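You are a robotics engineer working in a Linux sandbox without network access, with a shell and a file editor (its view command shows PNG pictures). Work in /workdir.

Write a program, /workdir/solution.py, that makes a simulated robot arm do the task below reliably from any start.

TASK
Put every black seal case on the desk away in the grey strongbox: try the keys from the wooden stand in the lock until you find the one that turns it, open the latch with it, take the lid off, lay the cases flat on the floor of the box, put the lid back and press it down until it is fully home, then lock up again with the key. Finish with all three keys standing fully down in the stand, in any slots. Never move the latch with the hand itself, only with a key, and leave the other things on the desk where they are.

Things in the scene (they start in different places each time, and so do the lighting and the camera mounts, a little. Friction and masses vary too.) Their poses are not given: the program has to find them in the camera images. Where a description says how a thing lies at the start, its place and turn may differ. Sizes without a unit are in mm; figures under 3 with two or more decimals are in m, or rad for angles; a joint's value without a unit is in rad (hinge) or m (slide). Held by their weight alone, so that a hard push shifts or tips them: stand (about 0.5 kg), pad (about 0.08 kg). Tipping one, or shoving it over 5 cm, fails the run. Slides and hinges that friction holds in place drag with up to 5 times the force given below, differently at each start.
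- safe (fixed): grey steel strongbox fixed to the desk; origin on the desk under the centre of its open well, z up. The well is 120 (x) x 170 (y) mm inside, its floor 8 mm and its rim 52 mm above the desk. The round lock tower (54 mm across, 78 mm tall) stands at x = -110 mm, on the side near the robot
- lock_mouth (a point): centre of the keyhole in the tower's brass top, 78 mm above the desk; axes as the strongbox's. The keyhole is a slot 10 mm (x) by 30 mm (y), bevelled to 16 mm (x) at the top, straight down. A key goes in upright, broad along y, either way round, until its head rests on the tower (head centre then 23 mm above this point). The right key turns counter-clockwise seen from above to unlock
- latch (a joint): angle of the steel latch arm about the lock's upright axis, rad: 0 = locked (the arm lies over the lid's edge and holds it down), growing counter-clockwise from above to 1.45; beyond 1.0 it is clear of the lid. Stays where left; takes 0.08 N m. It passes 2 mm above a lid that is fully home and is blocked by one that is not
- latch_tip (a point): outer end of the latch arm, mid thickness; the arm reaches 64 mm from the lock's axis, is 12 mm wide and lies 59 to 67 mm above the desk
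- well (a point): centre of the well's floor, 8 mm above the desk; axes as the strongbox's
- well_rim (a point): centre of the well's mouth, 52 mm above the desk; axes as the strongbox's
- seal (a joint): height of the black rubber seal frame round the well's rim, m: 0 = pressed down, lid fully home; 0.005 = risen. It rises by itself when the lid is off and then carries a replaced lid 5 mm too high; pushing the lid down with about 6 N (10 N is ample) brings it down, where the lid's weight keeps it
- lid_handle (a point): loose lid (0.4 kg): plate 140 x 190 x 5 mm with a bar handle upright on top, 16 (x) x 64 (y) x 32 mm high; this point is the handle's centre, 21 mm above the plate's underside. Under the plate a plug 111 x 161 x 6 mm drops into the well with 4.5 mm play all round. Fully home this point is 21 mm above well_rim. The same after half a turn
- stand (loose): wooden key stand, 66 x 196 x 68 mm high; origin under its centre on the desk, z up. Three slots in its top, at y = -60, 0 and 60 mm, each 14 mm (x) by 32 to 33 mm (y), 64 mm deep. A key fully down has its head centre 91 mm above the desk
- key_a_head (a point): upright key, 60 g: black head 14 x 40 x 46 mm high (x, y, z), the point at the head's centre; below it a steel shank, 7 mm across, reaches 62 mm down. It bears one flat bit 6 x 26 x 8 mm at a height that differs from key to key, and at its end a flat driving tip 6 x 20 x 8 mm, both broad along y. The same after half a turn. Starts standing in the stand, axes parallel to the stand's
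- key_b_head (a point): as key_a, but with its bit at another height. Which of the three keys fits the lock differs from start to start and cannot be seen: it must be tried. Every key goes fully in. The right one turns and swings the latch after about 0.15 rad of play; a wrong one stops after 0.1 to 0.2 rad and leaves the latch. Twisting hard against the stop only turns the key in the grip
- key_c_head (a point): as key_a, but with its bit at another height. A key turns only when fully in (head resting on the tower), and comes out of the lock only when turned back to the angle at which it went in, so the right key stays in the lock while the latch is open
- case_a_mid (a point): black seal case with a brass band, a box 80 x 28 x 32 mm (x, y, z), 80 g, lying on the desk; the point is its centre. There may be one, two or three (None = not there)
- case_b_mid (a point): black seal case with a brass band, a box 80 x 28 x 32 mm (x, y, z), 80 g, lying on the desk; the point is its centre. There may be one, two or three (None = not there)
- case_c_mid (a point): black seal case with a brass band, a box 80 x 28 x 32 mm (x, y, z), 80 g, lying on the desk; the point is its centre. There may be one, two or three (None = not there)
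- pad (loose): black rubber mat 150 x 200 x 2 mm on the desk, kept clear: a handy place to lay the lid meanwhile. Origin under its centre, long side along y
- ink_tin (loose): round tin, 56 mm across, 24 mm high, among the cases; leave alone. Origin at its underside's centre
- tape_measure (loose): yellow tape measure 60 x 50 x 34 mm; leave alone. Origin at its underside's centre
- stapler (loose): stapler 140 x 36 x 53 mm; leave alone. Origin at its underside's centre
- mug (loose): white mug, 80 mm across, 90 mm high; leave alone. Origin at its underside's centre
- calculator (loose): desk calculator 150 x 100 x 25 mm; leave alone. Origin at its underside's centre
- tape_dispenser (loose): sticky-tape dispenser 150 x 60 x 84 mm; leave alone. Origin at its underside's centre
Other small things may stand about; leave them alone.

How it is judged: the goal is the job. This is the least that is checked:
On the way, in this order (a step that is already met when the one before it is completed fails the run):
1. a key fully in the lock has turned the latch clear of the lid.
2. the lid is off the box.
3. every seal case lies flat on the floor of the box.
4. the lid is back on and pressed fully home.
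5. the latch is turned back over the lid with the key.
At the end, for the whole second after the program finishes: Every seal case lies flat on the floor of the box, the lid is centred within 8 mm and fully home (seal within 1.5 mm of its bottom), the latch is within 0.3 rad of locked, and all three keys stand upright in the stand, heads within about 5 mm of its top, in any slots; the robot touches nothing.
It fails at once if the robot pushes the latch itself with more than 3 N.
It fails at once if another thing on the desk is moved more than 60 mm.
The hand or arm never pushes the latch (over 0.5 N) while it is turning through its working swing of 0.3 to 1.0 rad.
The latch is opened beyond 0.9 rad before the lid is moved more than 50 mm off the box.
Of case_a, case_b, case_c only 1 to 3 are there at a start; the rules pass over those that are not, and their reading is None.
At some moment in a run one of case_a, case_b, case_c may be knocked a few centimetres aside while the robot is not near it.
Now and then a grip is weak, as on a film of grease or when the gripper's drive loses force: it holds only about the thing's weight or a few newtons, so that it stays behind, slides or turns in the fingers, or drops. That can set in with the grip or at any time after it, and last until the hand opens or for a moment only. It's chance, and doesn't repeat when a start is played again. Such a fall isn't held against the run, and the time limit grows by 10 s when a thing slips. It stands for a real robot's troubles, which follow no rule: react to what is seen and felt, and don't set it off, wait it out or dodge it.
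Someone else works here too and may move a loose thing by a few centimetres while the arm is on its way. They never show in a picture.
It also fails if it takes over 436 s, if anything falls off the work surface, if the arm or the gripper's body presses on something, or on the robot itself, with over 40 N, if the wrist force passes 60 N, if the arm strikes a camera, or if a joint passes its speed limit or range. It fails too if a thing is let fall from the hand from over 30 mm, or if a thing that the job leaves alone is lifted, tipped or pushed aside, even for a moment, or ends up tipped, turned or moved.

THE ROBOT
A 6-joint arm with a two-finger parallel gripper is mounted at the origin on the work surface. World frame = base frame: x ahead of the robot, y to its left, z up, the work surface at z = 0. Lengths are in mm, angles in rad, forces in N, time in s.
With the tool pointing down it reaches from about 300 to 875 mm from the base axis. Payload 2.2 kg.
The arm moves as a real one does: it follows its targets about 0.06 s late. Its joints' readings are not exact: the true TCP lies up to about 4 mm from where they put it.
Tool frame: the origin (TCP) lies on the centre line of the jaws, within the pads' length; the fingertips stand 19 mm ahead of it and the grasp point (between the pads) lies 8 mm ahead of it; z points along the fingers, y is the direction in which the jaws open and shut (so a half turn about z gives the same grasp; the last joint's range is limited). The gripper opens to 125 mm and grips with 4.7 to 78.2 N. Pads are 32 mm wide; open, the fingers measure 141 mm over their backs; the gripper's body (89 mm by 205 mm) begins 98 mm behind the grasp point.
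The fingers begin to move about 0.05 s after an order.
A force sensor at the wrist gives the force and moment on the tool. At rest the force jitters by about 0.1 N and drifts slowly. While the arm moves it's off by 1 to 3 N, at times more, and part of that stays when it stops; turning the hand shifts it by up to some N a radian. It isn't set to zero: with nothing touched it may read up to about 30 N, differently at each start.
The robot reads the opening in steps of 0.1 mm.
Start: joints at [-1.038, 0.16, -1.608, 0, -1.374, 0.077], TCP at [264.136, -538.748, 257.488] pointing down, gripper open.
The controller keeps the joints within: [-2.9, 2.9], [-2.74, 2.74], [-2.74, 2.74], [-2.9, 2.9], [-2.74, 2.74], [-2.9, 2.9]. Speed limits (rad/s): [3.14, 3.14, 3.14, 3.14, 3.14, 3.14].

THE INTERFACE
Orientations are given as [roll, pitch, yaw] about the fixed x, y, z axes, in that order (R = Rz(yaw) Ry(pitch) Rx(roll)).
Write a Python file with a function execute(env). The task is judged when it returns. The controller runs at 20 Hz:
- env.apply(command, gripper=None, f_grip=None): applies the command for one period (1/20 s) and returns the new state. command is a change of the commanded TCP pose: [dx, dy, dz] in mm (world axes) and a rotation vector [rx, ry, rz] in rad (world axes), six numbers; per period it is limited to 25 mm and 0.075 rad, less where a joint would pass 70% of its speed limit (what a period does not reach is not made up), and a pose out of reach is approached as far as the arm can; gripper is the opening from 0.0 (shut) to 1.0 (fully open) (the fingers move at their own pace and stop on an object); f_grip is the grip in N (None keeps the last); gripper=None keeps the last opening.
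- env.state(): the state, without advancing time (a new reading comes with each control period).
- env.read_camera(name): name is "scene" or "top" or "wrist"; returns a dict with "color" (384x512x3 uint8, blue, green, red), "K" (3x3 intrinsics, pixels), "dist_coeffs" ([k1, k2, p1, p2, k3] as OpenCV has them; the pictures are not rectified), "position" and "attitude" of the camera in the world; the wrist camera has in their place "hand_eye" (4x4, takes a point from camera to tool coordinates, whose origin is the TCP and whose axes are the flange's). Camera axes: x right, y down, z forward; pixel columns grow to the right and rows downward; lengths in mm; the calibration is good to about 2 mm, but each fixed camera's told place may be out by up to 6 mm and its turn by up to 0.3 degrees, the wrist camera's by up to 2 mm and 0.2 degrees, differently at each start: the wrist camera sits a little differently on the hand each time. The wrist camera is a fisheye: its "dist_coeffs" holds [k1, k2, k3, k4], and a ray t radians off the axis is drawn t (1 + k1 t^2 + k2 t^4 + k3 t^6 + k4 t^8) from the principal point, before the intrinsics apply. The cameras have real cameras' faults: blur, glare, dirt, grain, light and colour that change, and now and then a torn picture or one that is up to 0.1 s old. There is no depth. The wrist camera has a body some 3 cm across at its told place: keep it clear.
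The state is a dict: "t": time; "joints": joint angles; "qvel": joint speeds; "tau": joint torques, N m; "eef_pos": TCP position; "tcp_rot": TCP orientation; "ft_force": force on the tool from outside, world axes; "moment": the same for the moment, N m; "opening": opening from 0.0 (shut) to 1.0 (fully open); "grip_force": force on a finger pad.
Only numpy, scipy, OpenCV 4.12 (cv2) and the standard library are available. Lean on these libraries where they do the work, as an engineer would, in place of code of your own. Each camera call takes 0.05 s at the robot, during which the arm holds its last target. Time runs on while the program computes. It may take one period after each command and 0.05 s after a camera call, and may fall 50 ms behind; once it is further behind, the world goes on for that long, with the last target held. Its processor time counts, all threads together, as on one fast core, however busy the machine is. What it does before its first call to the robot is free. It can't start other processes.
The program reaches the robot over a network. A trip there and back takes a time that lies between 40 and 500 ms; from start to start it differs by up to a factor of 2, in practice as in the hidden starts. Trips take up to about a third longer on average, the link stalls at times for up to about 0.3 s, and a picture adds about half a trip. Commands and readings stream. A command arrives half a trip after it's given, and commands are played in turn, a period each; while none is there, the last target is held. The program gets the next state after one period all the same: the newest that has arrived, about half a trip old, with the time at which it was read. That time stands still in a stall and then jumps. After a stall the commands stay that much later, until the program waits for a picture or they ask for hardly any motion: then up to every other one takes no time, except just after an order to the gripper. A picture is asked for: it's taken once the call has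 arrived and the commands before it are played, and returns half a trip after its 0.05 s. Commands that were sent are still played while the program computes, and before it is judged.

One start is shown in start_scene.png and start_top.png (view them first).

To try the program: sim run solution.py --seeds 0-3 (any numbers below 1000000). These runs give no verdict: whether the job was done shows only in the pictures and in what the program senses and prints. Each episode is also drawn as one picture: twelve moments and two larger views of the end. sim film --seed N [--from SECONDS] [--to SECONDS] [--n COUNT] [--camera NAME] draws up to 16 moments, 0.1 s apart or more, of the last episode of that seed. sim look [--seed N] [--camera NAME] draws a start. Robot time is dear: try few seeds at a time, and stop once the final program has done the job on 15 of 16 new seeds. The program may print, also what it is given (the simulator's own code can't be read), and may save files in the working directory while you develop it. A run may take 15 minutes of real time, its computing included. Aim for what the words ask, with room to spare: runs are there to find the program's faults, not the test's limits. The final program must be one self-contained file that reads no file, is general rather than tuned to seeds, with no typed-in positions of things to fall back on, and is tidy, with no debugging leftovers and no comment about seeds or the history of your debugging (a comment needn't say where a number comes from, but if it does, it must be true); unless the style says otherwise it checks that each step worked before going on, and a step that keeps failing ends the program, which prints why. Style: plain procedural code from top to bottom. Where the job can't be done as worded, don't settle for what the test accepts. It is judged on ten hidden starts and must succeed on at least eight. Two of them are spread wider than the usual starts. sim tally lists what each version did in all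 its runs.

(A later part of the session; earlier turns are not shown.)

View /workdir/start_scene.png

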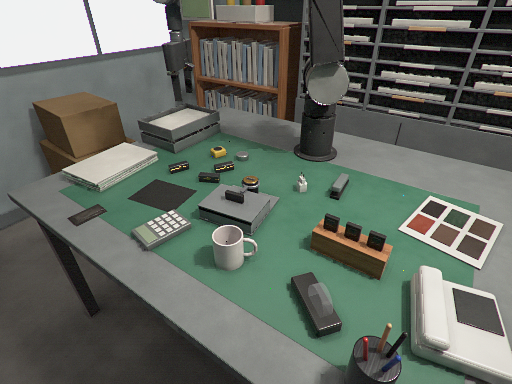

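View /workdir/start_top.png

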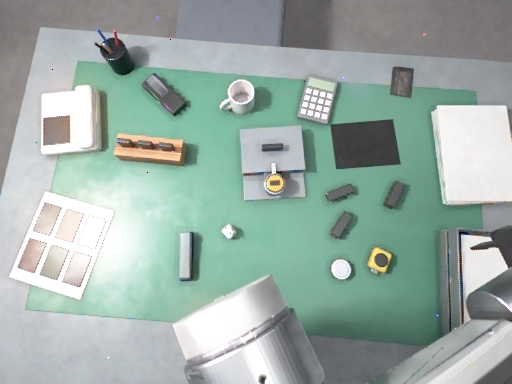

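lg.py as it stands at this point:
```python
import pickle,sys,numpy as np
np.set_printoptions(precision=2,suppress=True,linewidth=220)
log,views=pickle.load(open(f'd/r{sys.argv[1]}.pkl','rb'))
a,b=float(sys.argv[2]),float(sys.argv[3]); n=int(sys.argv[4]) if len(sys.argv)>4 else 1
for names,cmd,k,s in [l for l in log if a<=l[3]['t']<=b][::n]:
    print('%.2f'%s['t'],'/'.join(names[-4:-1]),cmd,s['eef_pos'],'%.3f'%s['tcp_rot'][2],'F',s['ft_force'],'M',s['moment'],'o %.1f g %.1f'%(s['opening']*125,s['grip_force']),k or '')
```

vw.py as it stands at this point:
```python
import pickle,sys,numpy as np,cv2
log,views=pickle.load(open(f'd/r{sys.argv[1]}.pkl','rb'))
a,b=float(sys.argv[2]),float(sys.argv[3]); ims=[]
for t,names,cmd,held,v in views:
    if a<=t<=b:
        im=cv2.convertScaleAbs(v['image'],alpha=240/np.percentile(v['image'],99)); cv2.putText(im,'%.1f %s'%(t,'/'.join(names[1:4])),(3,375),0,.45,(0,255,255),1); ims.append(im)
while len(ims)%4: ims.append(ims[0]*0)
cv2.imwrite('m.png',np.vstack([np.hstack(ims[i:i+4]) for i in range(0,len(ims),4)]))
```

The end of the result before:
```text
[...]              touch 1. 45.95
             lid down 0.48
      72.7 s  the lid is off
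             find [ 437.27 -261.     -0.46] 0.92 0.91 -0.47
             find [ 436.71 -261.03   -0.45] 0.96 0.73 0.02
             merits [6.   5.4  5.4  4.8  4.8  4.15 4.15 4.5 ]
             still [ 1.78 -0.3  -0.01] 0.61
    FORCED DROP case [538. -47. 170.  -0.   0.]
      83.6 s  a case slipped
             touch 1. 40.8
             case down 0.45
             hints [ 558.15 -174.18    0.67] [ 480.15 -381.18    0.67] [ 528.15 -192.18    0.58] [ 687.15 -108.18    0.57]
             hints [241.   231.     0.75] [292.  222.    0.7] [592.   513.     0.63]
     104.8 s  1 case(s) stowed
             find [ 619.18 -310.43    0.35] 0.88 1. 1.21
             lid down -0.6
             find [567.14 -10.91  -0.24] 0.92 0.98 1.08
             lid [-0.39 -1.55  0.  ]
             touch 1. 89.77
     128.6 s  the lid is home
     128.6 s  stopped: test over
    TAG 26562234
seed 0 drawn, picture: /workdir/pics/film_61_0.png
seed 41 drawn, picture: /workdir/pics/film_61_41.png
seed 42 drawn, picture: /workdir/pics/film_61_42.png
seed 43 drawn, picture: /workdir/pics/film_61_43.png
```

```bash
cd /workdir; python3 lg.py 42 126 132 3; awk '/^seed 43: ran/,/TAG/' o.txt | grep -E "band|touch|grip|case" | grep -vE " 0\.0[0-2] [01]\.$| -0\.0.? [01]\.$" | tail -32; python3 vw.py 43 109 160; cp m.png m0.png; python3 vw.py 42 116 140
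```

View /workdir/m.png

View /workdir/m0.png

```text
126.04 find_lid/touch/feel [ 519.15 -200.1    84.61   -1.88    0.  ] [ 519.19 -200.14   88.55] -1.879 F [-8.03 -8.56  2.41] M [-0.13  0.21  0.1 ] o 0.5 g 0.0 
126.18 find_lid/touch/feel [ 519.15 -200.1    81.39   -1.88    0.  ] [ 519.19 -200.14   85.5 ] -1.879 F [-8.19 -7.89  2.57] M [-0.14  0.2   0.11] o 0.5 g 0.0 
126.34 find_lid/touch/feel [ 519.15 -200.1    78.16   -1.88    0.  ] [ 519.19 -200.14   82.1 ] -1.879 F [-7.71 -8.33  2.51] M [-0.15  0.21  0.11] o 0.5 g 0.0 
126.49 find_lid/touch/feel [ 519.15 -200.1    74.93   -1.88    0.  ] [ 519.19 -200.15   78.87] -1.879 F [-7.42 -8.19  2.27] M [-0.14  0.19  0.11] o 0.5 g 0.0 
126.64 find_lid/touch/feel [ 519.15 -200.1    71.71   -1.88    0.  ] [ 519.19 -200.15   75.64] -1.879 F [-7.45 -8.48  2.68] M [-0.15  0.19  0.1 ] o 0.5 g 0.0 
126.79 find_lid/touch/feel [ 519.15 -200.1    68.48   -1.88    0.  ] [ 519.2  -200.15   72.42] -1.879 F [-8.56 -8.18  2.3 ] M [-0.14  0.2   0.1 ] o 0.5 g 0.0 
126.94 find_lid/touch/move [ 519.15 -200.1    71.58   -1.88    0.  ] [ 519.3  -200.3    71.31] -1.879 F [-11.77  -5.35  18.04] M [0.4  1.21 0.07] o 0.5 g 7.3 
127.09 find_lid/touch/move [ 519.15 -200.1    80.11   -1.88    0.  ] [ 519.31 -200.32   71.24] -1.879 F [-11.75  -5.01  19.59] M [0.52 1.21 0.08] o 0.5 g 8.3 
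127.24 lid_to_pad/carry_lid/move [ 519.15 -200.1    80.58   -1.88    0.  ] [ 516.84 -199.68   74.72] -1.879 F [-8.9  -8.3   0.92] M [-0.14  0.33  0.11] o 0.5 g 0.0 
127.39 feel/resting_force/settle [ 519.15 -200.1    77.58   -1.88    0.  ] [ 520.09 -200.64   81.84] -1.879 F [-7.28 -8.42  3.45] M [-0.18  0.11  0.09] o 11.6 g 0.0 
127.54 feel/resting_force/settle [ 519.15 -200.1    77.58   -1.88    0.  ] [ 519.49 -200.47   78.23] -1.879 F [-7.65 -8.44  2.23] M [-0.17  0.18  0.1 ] o 45.5 g 0.0 
127.69 feel/resting_force/hold [ 519.15 -200.1    77.58   -1.88    0.  ] [ 519.64 -200.47   78.19] -1.879 F [-8.17 -8.24  2.84] M [-0.15  0.2   0.11] o 49.8 g 0.0 
127.84 lid_to_pad/carry_lid/feel [ 519.15 -200.1    76.5    -1.88    0.  ] [ 519.31 -200.35   77.83] -1.879 F [-8.03 -8.22  2.92] M [-0.14  0.2   0.11] o 50.0 g 0.0 
127.99 lid_to_pad/carry_lid/feel [ 519.15 -200.1    73.27   -1.88    0.  ] [ 519.39 -200.38   77.61] -1.879 F [-8.26 -7.88  2.85] M [-0.14  0.21  0.12] o 50.0 g 0.0 
128.14 lid_to_pad/carry_lid/feel [ 519.15 -200.1    70.05   -1.88    0.  ] [ 519.21 -200.17   74.17] -1.879 F [-7.86 -8.58  2.69] M [-0.14  0.22  0.11] o 50.0 g 0.0 
128.29 lid_to_pad/carry_lid/feel [ 519.15 -200.1    66.82   -1.88    0.  ] [ 519.1  -200.12   70.68] -1.879 F [-8.28 -8.13  2.5 ] M [-0.14  0.21  0.1 ] o 50.0 g 0.0 
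128.44 lid_to_pad/carry_lid/feel [ 519.15 -200.1    63.6    -1.88    0.  ] [ 519.18 -200.14   67.52] -1.879 F [-8.2  -7.96  2.37] M [-0.14  0.2   0.1 ] o 50.0 g 0.0 
128.59 lid_to_pad/carry_lid/feel [ 519.15 -200.1    60.37   -1.88    0.  ] [ 519.18 -200.14   64.3 ] -1.879 F [-7.64 -8.23  2.68] M [-0.14  0.2   0.11] o 50.0 g 0.0 
128.74 lid_to_pad/carry_lid/feel [ 519.15 -200.1    57.14   -1.88    0.  ] [ 519.19 -200.15   61.08] -1.879 F [-7.89 -8.01  2.83] M [-0.14  0.22  0.09] o 50.0 g 0.0 
128.89 lid_to_pad/carry_lid/feel [ 519.15 -200.1    53.92   -1.88    0.  ] [ 519.19 -200.15   57.85] -1.879 F [-7.78 -8.    2.29] M [-0.15  0.2   0.11] o 50.0 g 0.0 
129.04 lid_to_pad/carry_lid/feel [ 519.15 -200.1    50.69   -1.88    0.  ] [ 519.19 -200.15   54.63] -1.879 F [-7.76 -8.18  2.34] M [-0.13  0.2   0.11] o 50.0 g 0.0 
129.19 lid_to_pad/carry_lid/feel [ 519.15 -200.1    47.46   -1.88    0.  ] [ 519.19 -200.15   51.4 ] -1.879 F [-7.84 -8.33  2.44] M [-0.13  0.2   0.11] o 50.0 g 0.0 
129.34 lid_to_pad/carry_lid/feel [ 519.15 -200.1    46.58   -1.88    0.  ] [ 519.19 -200.16   48.18] -1.879 F [-7.88 -8.36  2.78] M [-0.14  0.21  0.1 ] o 50.0 g 0.0 
129.49 carry_lid/grip/settle [ 519.15 -200.1    46.58   -1.88    0.  ] [ 518.66 -199.94   46.09] -1.880 F [-8.41 -7.99  2.26] M [-0.14  0.24  0.09] o 50.0 g 0.0 
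129.64 carry_lid/grip/settle [ 519.15 -200.1    46.58   -1.88    0.  ] [ 518.82 -199.97   46.21] -1.879 F [-8.12 -8.14  2.6 ] M [-0.14  0.22  0.1 ] o 50.0 g 0.0 
129.79 lid_to_pad/carry_lid/grip [ 519.15 -200.1    46.58   -1.88    0.  ] [ 519.07 -200.05   46.38] -1.879 F [-7.71 -8.2   2.42] M [-0.15  0.18  0.1 ] o 50.0 g 0.0 {'gripper': 0.0, 'f_grip': 45.0}
129.94 lid_to_pad/carry_lid/grip [ 519.15 -200.1    46.58   -1.88    0.  ] [ 519.04 -200.03   46.37] -1.879 F [-7.98 -7.92  2.6 ] M [-0.14  0.19  0.1 ] o 50.0 g 0.0 
130.09 lid_to_pad/carry_lid/grip [ 519.15 -200.1    46.58   -1.88    0.  ] [ 519.88 -200.27   46.31] -1.879 F [-4.79 -9.15  1.  ] M [-0.3  -0.53  0.12] o 26.6 g 1.0 
130.24 lid_to_pad/carry_lid/grip [ 519.15 -200.1    46.58   -1.88    0.  ] [ 519.67 -200.32   46.84] -1.879 F [-7.55 -8.25  7.39] M [-0.03  0.63  0.12] o 18.1 g 43.4 
130.39 lid_to_pad/carry_lid/grip [ 519.15 -200.1    46.58   -1.88    0.  ] [ 519.67 -200.34   46.95] -1.879 F [-7.93 -8.12  7.34] M [0.01 0.73 0.11] o 18.1 g 43.2 
130.54 feel/resting_force/settle [ 519.15 -200.1    46.58   -1.88    0.  ] [ 519.68 -200.33   46.95] -1.879 F [-8.18 -8.21  7.23] M [-0.    0.74  0.12] o 18.1 g 43.2 
130.69 feel/resting_force/settle [ 519.15 -200.1    46.58   -1.88    0.  ] [ 519.68 -200.33   46.93] -1.879 F [-7.97 -8.52  7.39] M [-0.01  0.72  0.11] o 18.1 g 43.2 
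130.84 feel/resting_force/hold [ 519.15 -200.1    46.58   -1.88    0.  ] [ 519.68 -200.33   46.93] -1.879 F [-7.86 -8.17  7.05] M [0.   0.73 0.13] o 18.1 g 43.2 
130.99 lid_to_pad/carry_lid/feel [ 519.15 -200.1    47.65   -1.88    0.  ] [ 519.67 -200.33   46.93] -1.879 F [-7.78 -8.24  7.23] M [0.01 0.72 0.11] o 18.1 g 43.2 
131.14 lid_to_pad/carry_lid/feel [ 519.15 -200.1    50.88   -1.88    0.  ] [ 519.62 -200.32   47.02] -1.879 F [-7.45 -8.35  6.33] M [-0.07  0.54  0.11] o 17.9 g 43.0 
131.29 lid_to_pad/carry_lid/feel [ 519.15 -200.1    54.1    -1.88    0.  ] [ 518.72 -199.92   49.12] -1.879 F [-6.39 -7.97  1.87] M [-0.11  0.14  0.1 ] o 17.4 g 41.9 
131.43 lid_to_pad/carry_lid/feel [ 519.15 -200.1    56.58   -1.88    0.  ] [ 517.7  -199.59   51.97] -1.880 F [-7.47 -8.41  0.57] M [-0.09  0.24  0.1 ] o 16.8 g 42.5 
131.59 lid_to_pad/after_slip/settle [ 519.15 -200.1    56.58   -1.88    0.  ] [ 517.91 -199.62   55.29] -1.880 F [-8.22 -8.31 -1.35] M [-0.14  0.25  0.11] o 16.5 g 42.4 
131.74 lid_to_pad/after_slip/settle [ 519.15 -200.1    56.58   -1.88    0.  ] [ 518.83 -199.9    56.29] -1.880 F [-8.1  -8.26 -1.85] M [-0.15  0.21  0.1 ] o 16.5 g 42.4 
131.89 after_slip/let_go/set_jaws [ 519.15 -200.1    56.58   -1.88    0.  ] [ 518.94 -199.92   56.37] -1.880 F [-8.03 -8.39 -1.93] M [-0.16  0.18  0.1 ] o 16.5 g 42.4 {'gripper': 0.19603774792066536, 'f_grip': 30.0}
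             band [ 90.63 -21.39] -0.04 0.51 0. 0.
             band [  3.55 109.84] -0.04 0.5 0.05 0.
             band [52.56 25.14] 0.06 0.48 0. 0.
             band [  -8.48 -109.  ] -0.04 0.46 0.03 0.
             touch 1. 36.62
             grip 27.94 34.84
             case down 18.5
     140.7 s  a case slipped
             band [-17.85  61.06] 0.16 0.66 0.2 1.
             band [-83.83 -35.41] -1.54 0.59 0.03 0.
             band [-1.59  2.17] -0.04 0.57 0.04 0.
             band [82.12 61.06] -1.54 0.48 0.04 0.
             band [ 82.4  -44.48] -1.54 0.47 0.03 0.
             band [31.6   3.35] 0.06 0.46 0.06 0.
             band [-12.74  27.33] 0.16 0.67 0.31 0.
             band [-84.97 -30.15] -1.54 0.63 0.03 0.
             band [ 4.88 -0.7 ] -0.04 0.55 0.09 0.
             band [-33.24  -1.04] 0.06 0.53 0.1 0.
             band [ 31.97 103.98] -0.04 0.5 0.03 0.
             band [-13.73 103.65] -0.04 0.48 0.04 0.
             band [82.41 50.87] -1.54 0.47 0.03 0.
             band [-17.2   58.92] 0.16 0.66 0.31 1.
             band [-48.61 -39.42] -1.54 0.55 0.03 0.
             band [ -2.53 109.86] -0.04 0.49 0.04 0.
             band [  -8.48 -109.  ] -0.04 0.46 0.04 0.
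             band [30.57 27.25] -0.14 0.41 0. 0.
             touch 1. 36.66
             grip 27.94 34.91
             case down 0.03
     173.3 s  3 case(s) stowed
             grip 15.85 44.94
             touch 1. 89.76
```

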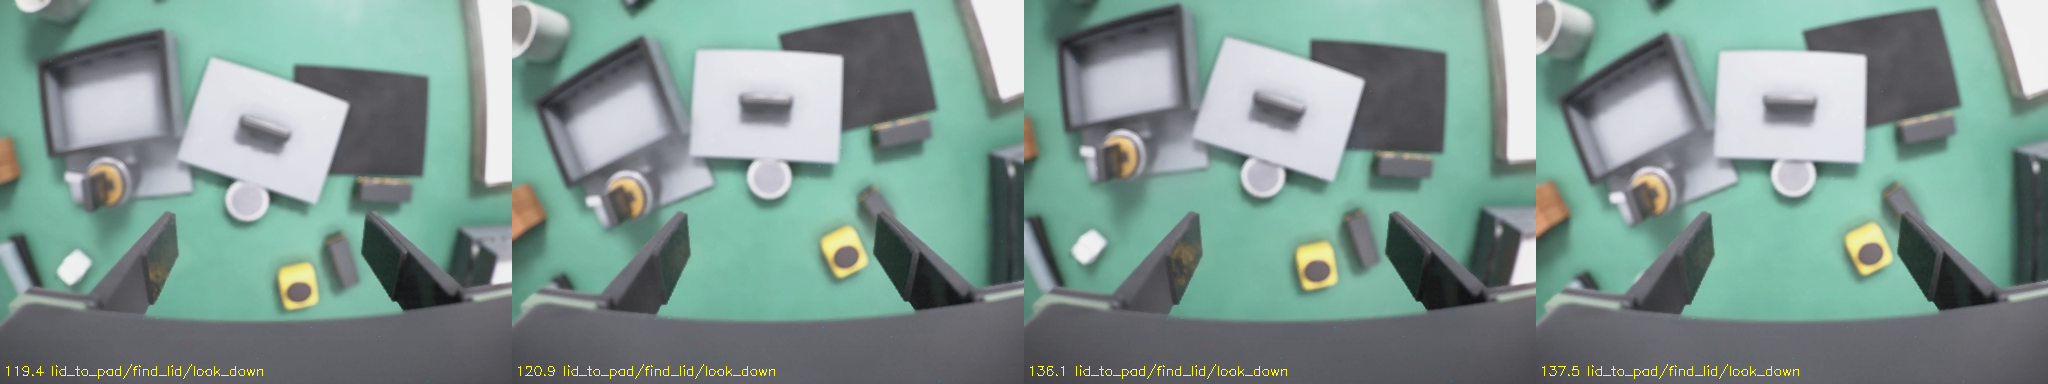

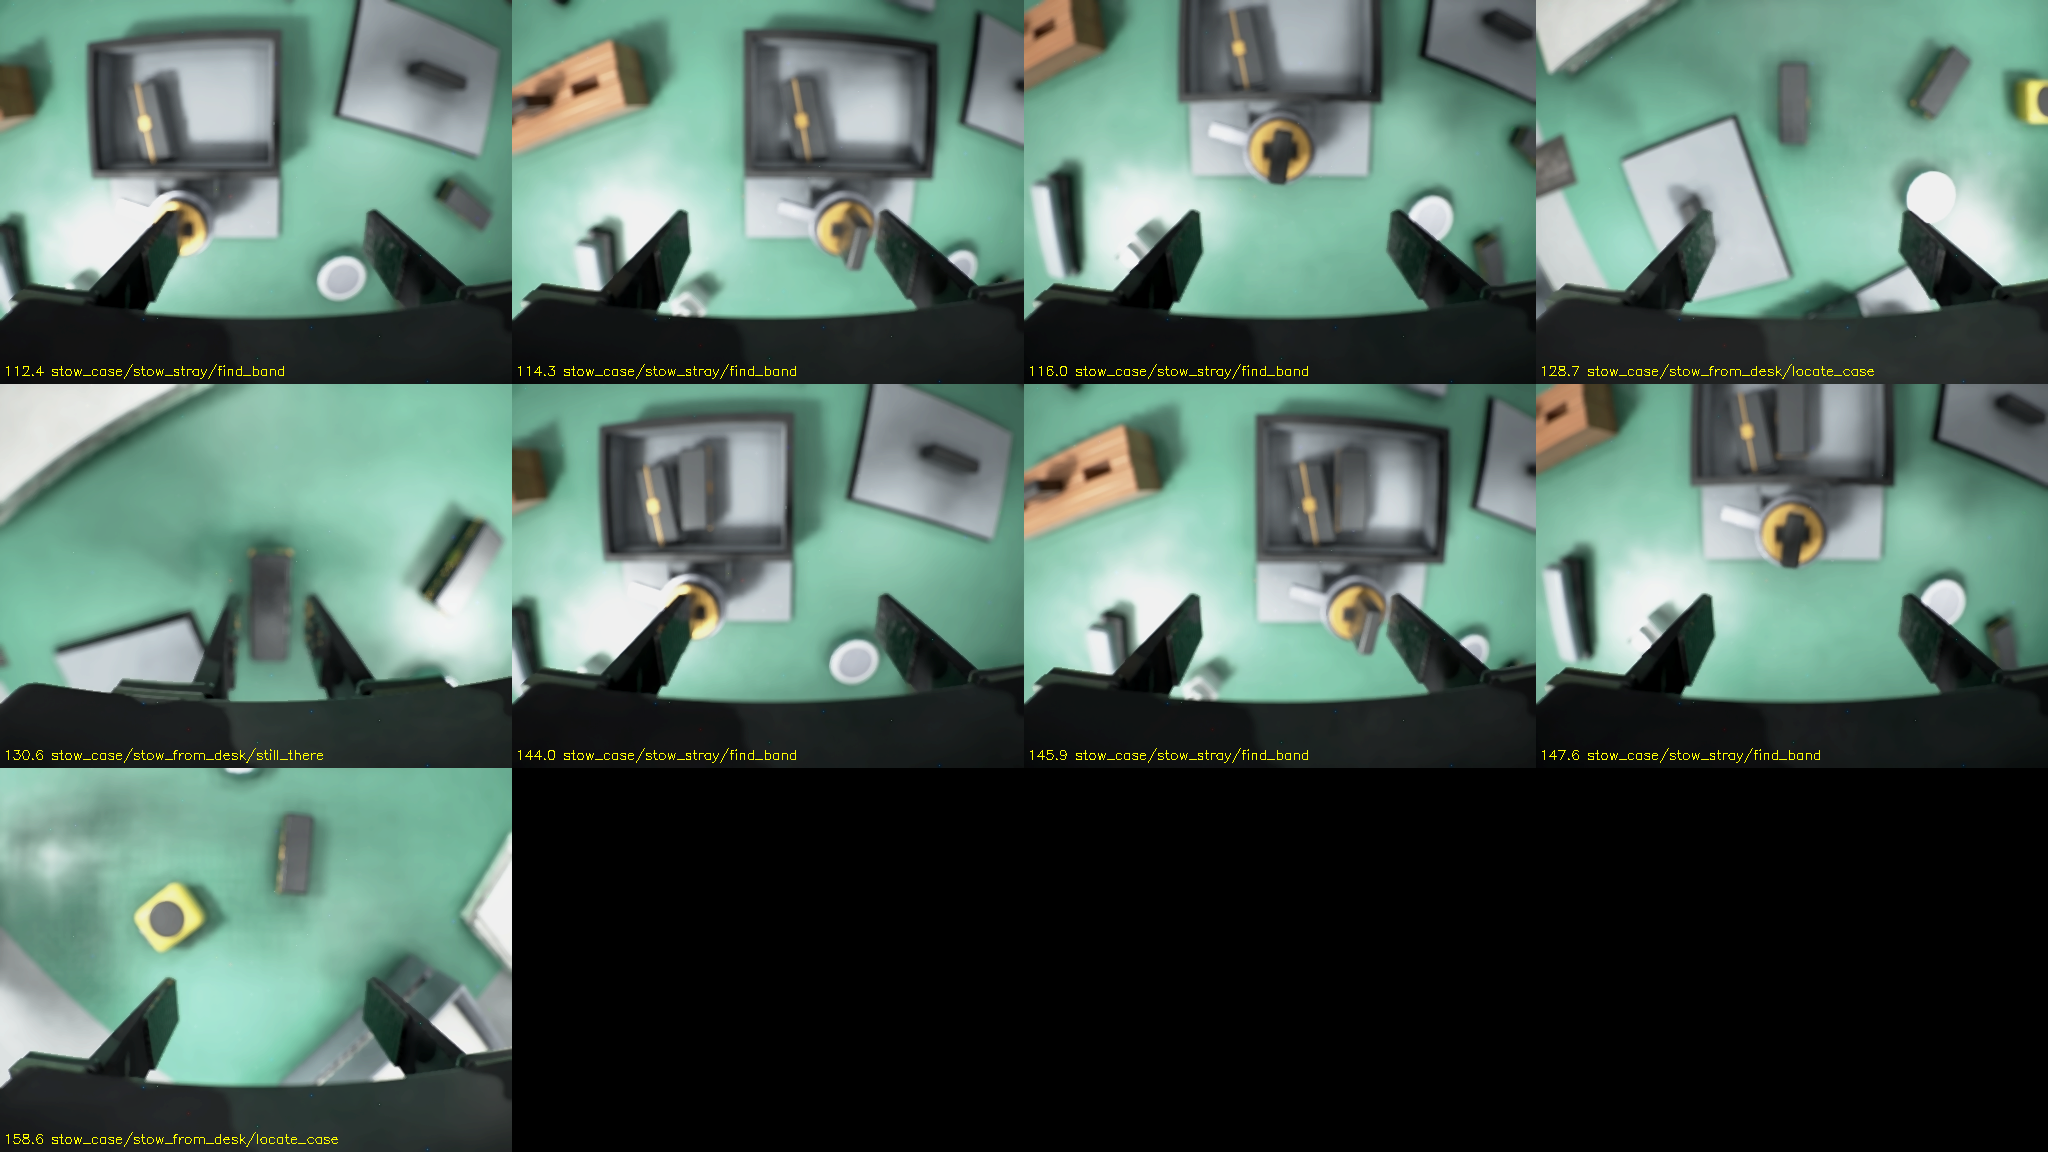

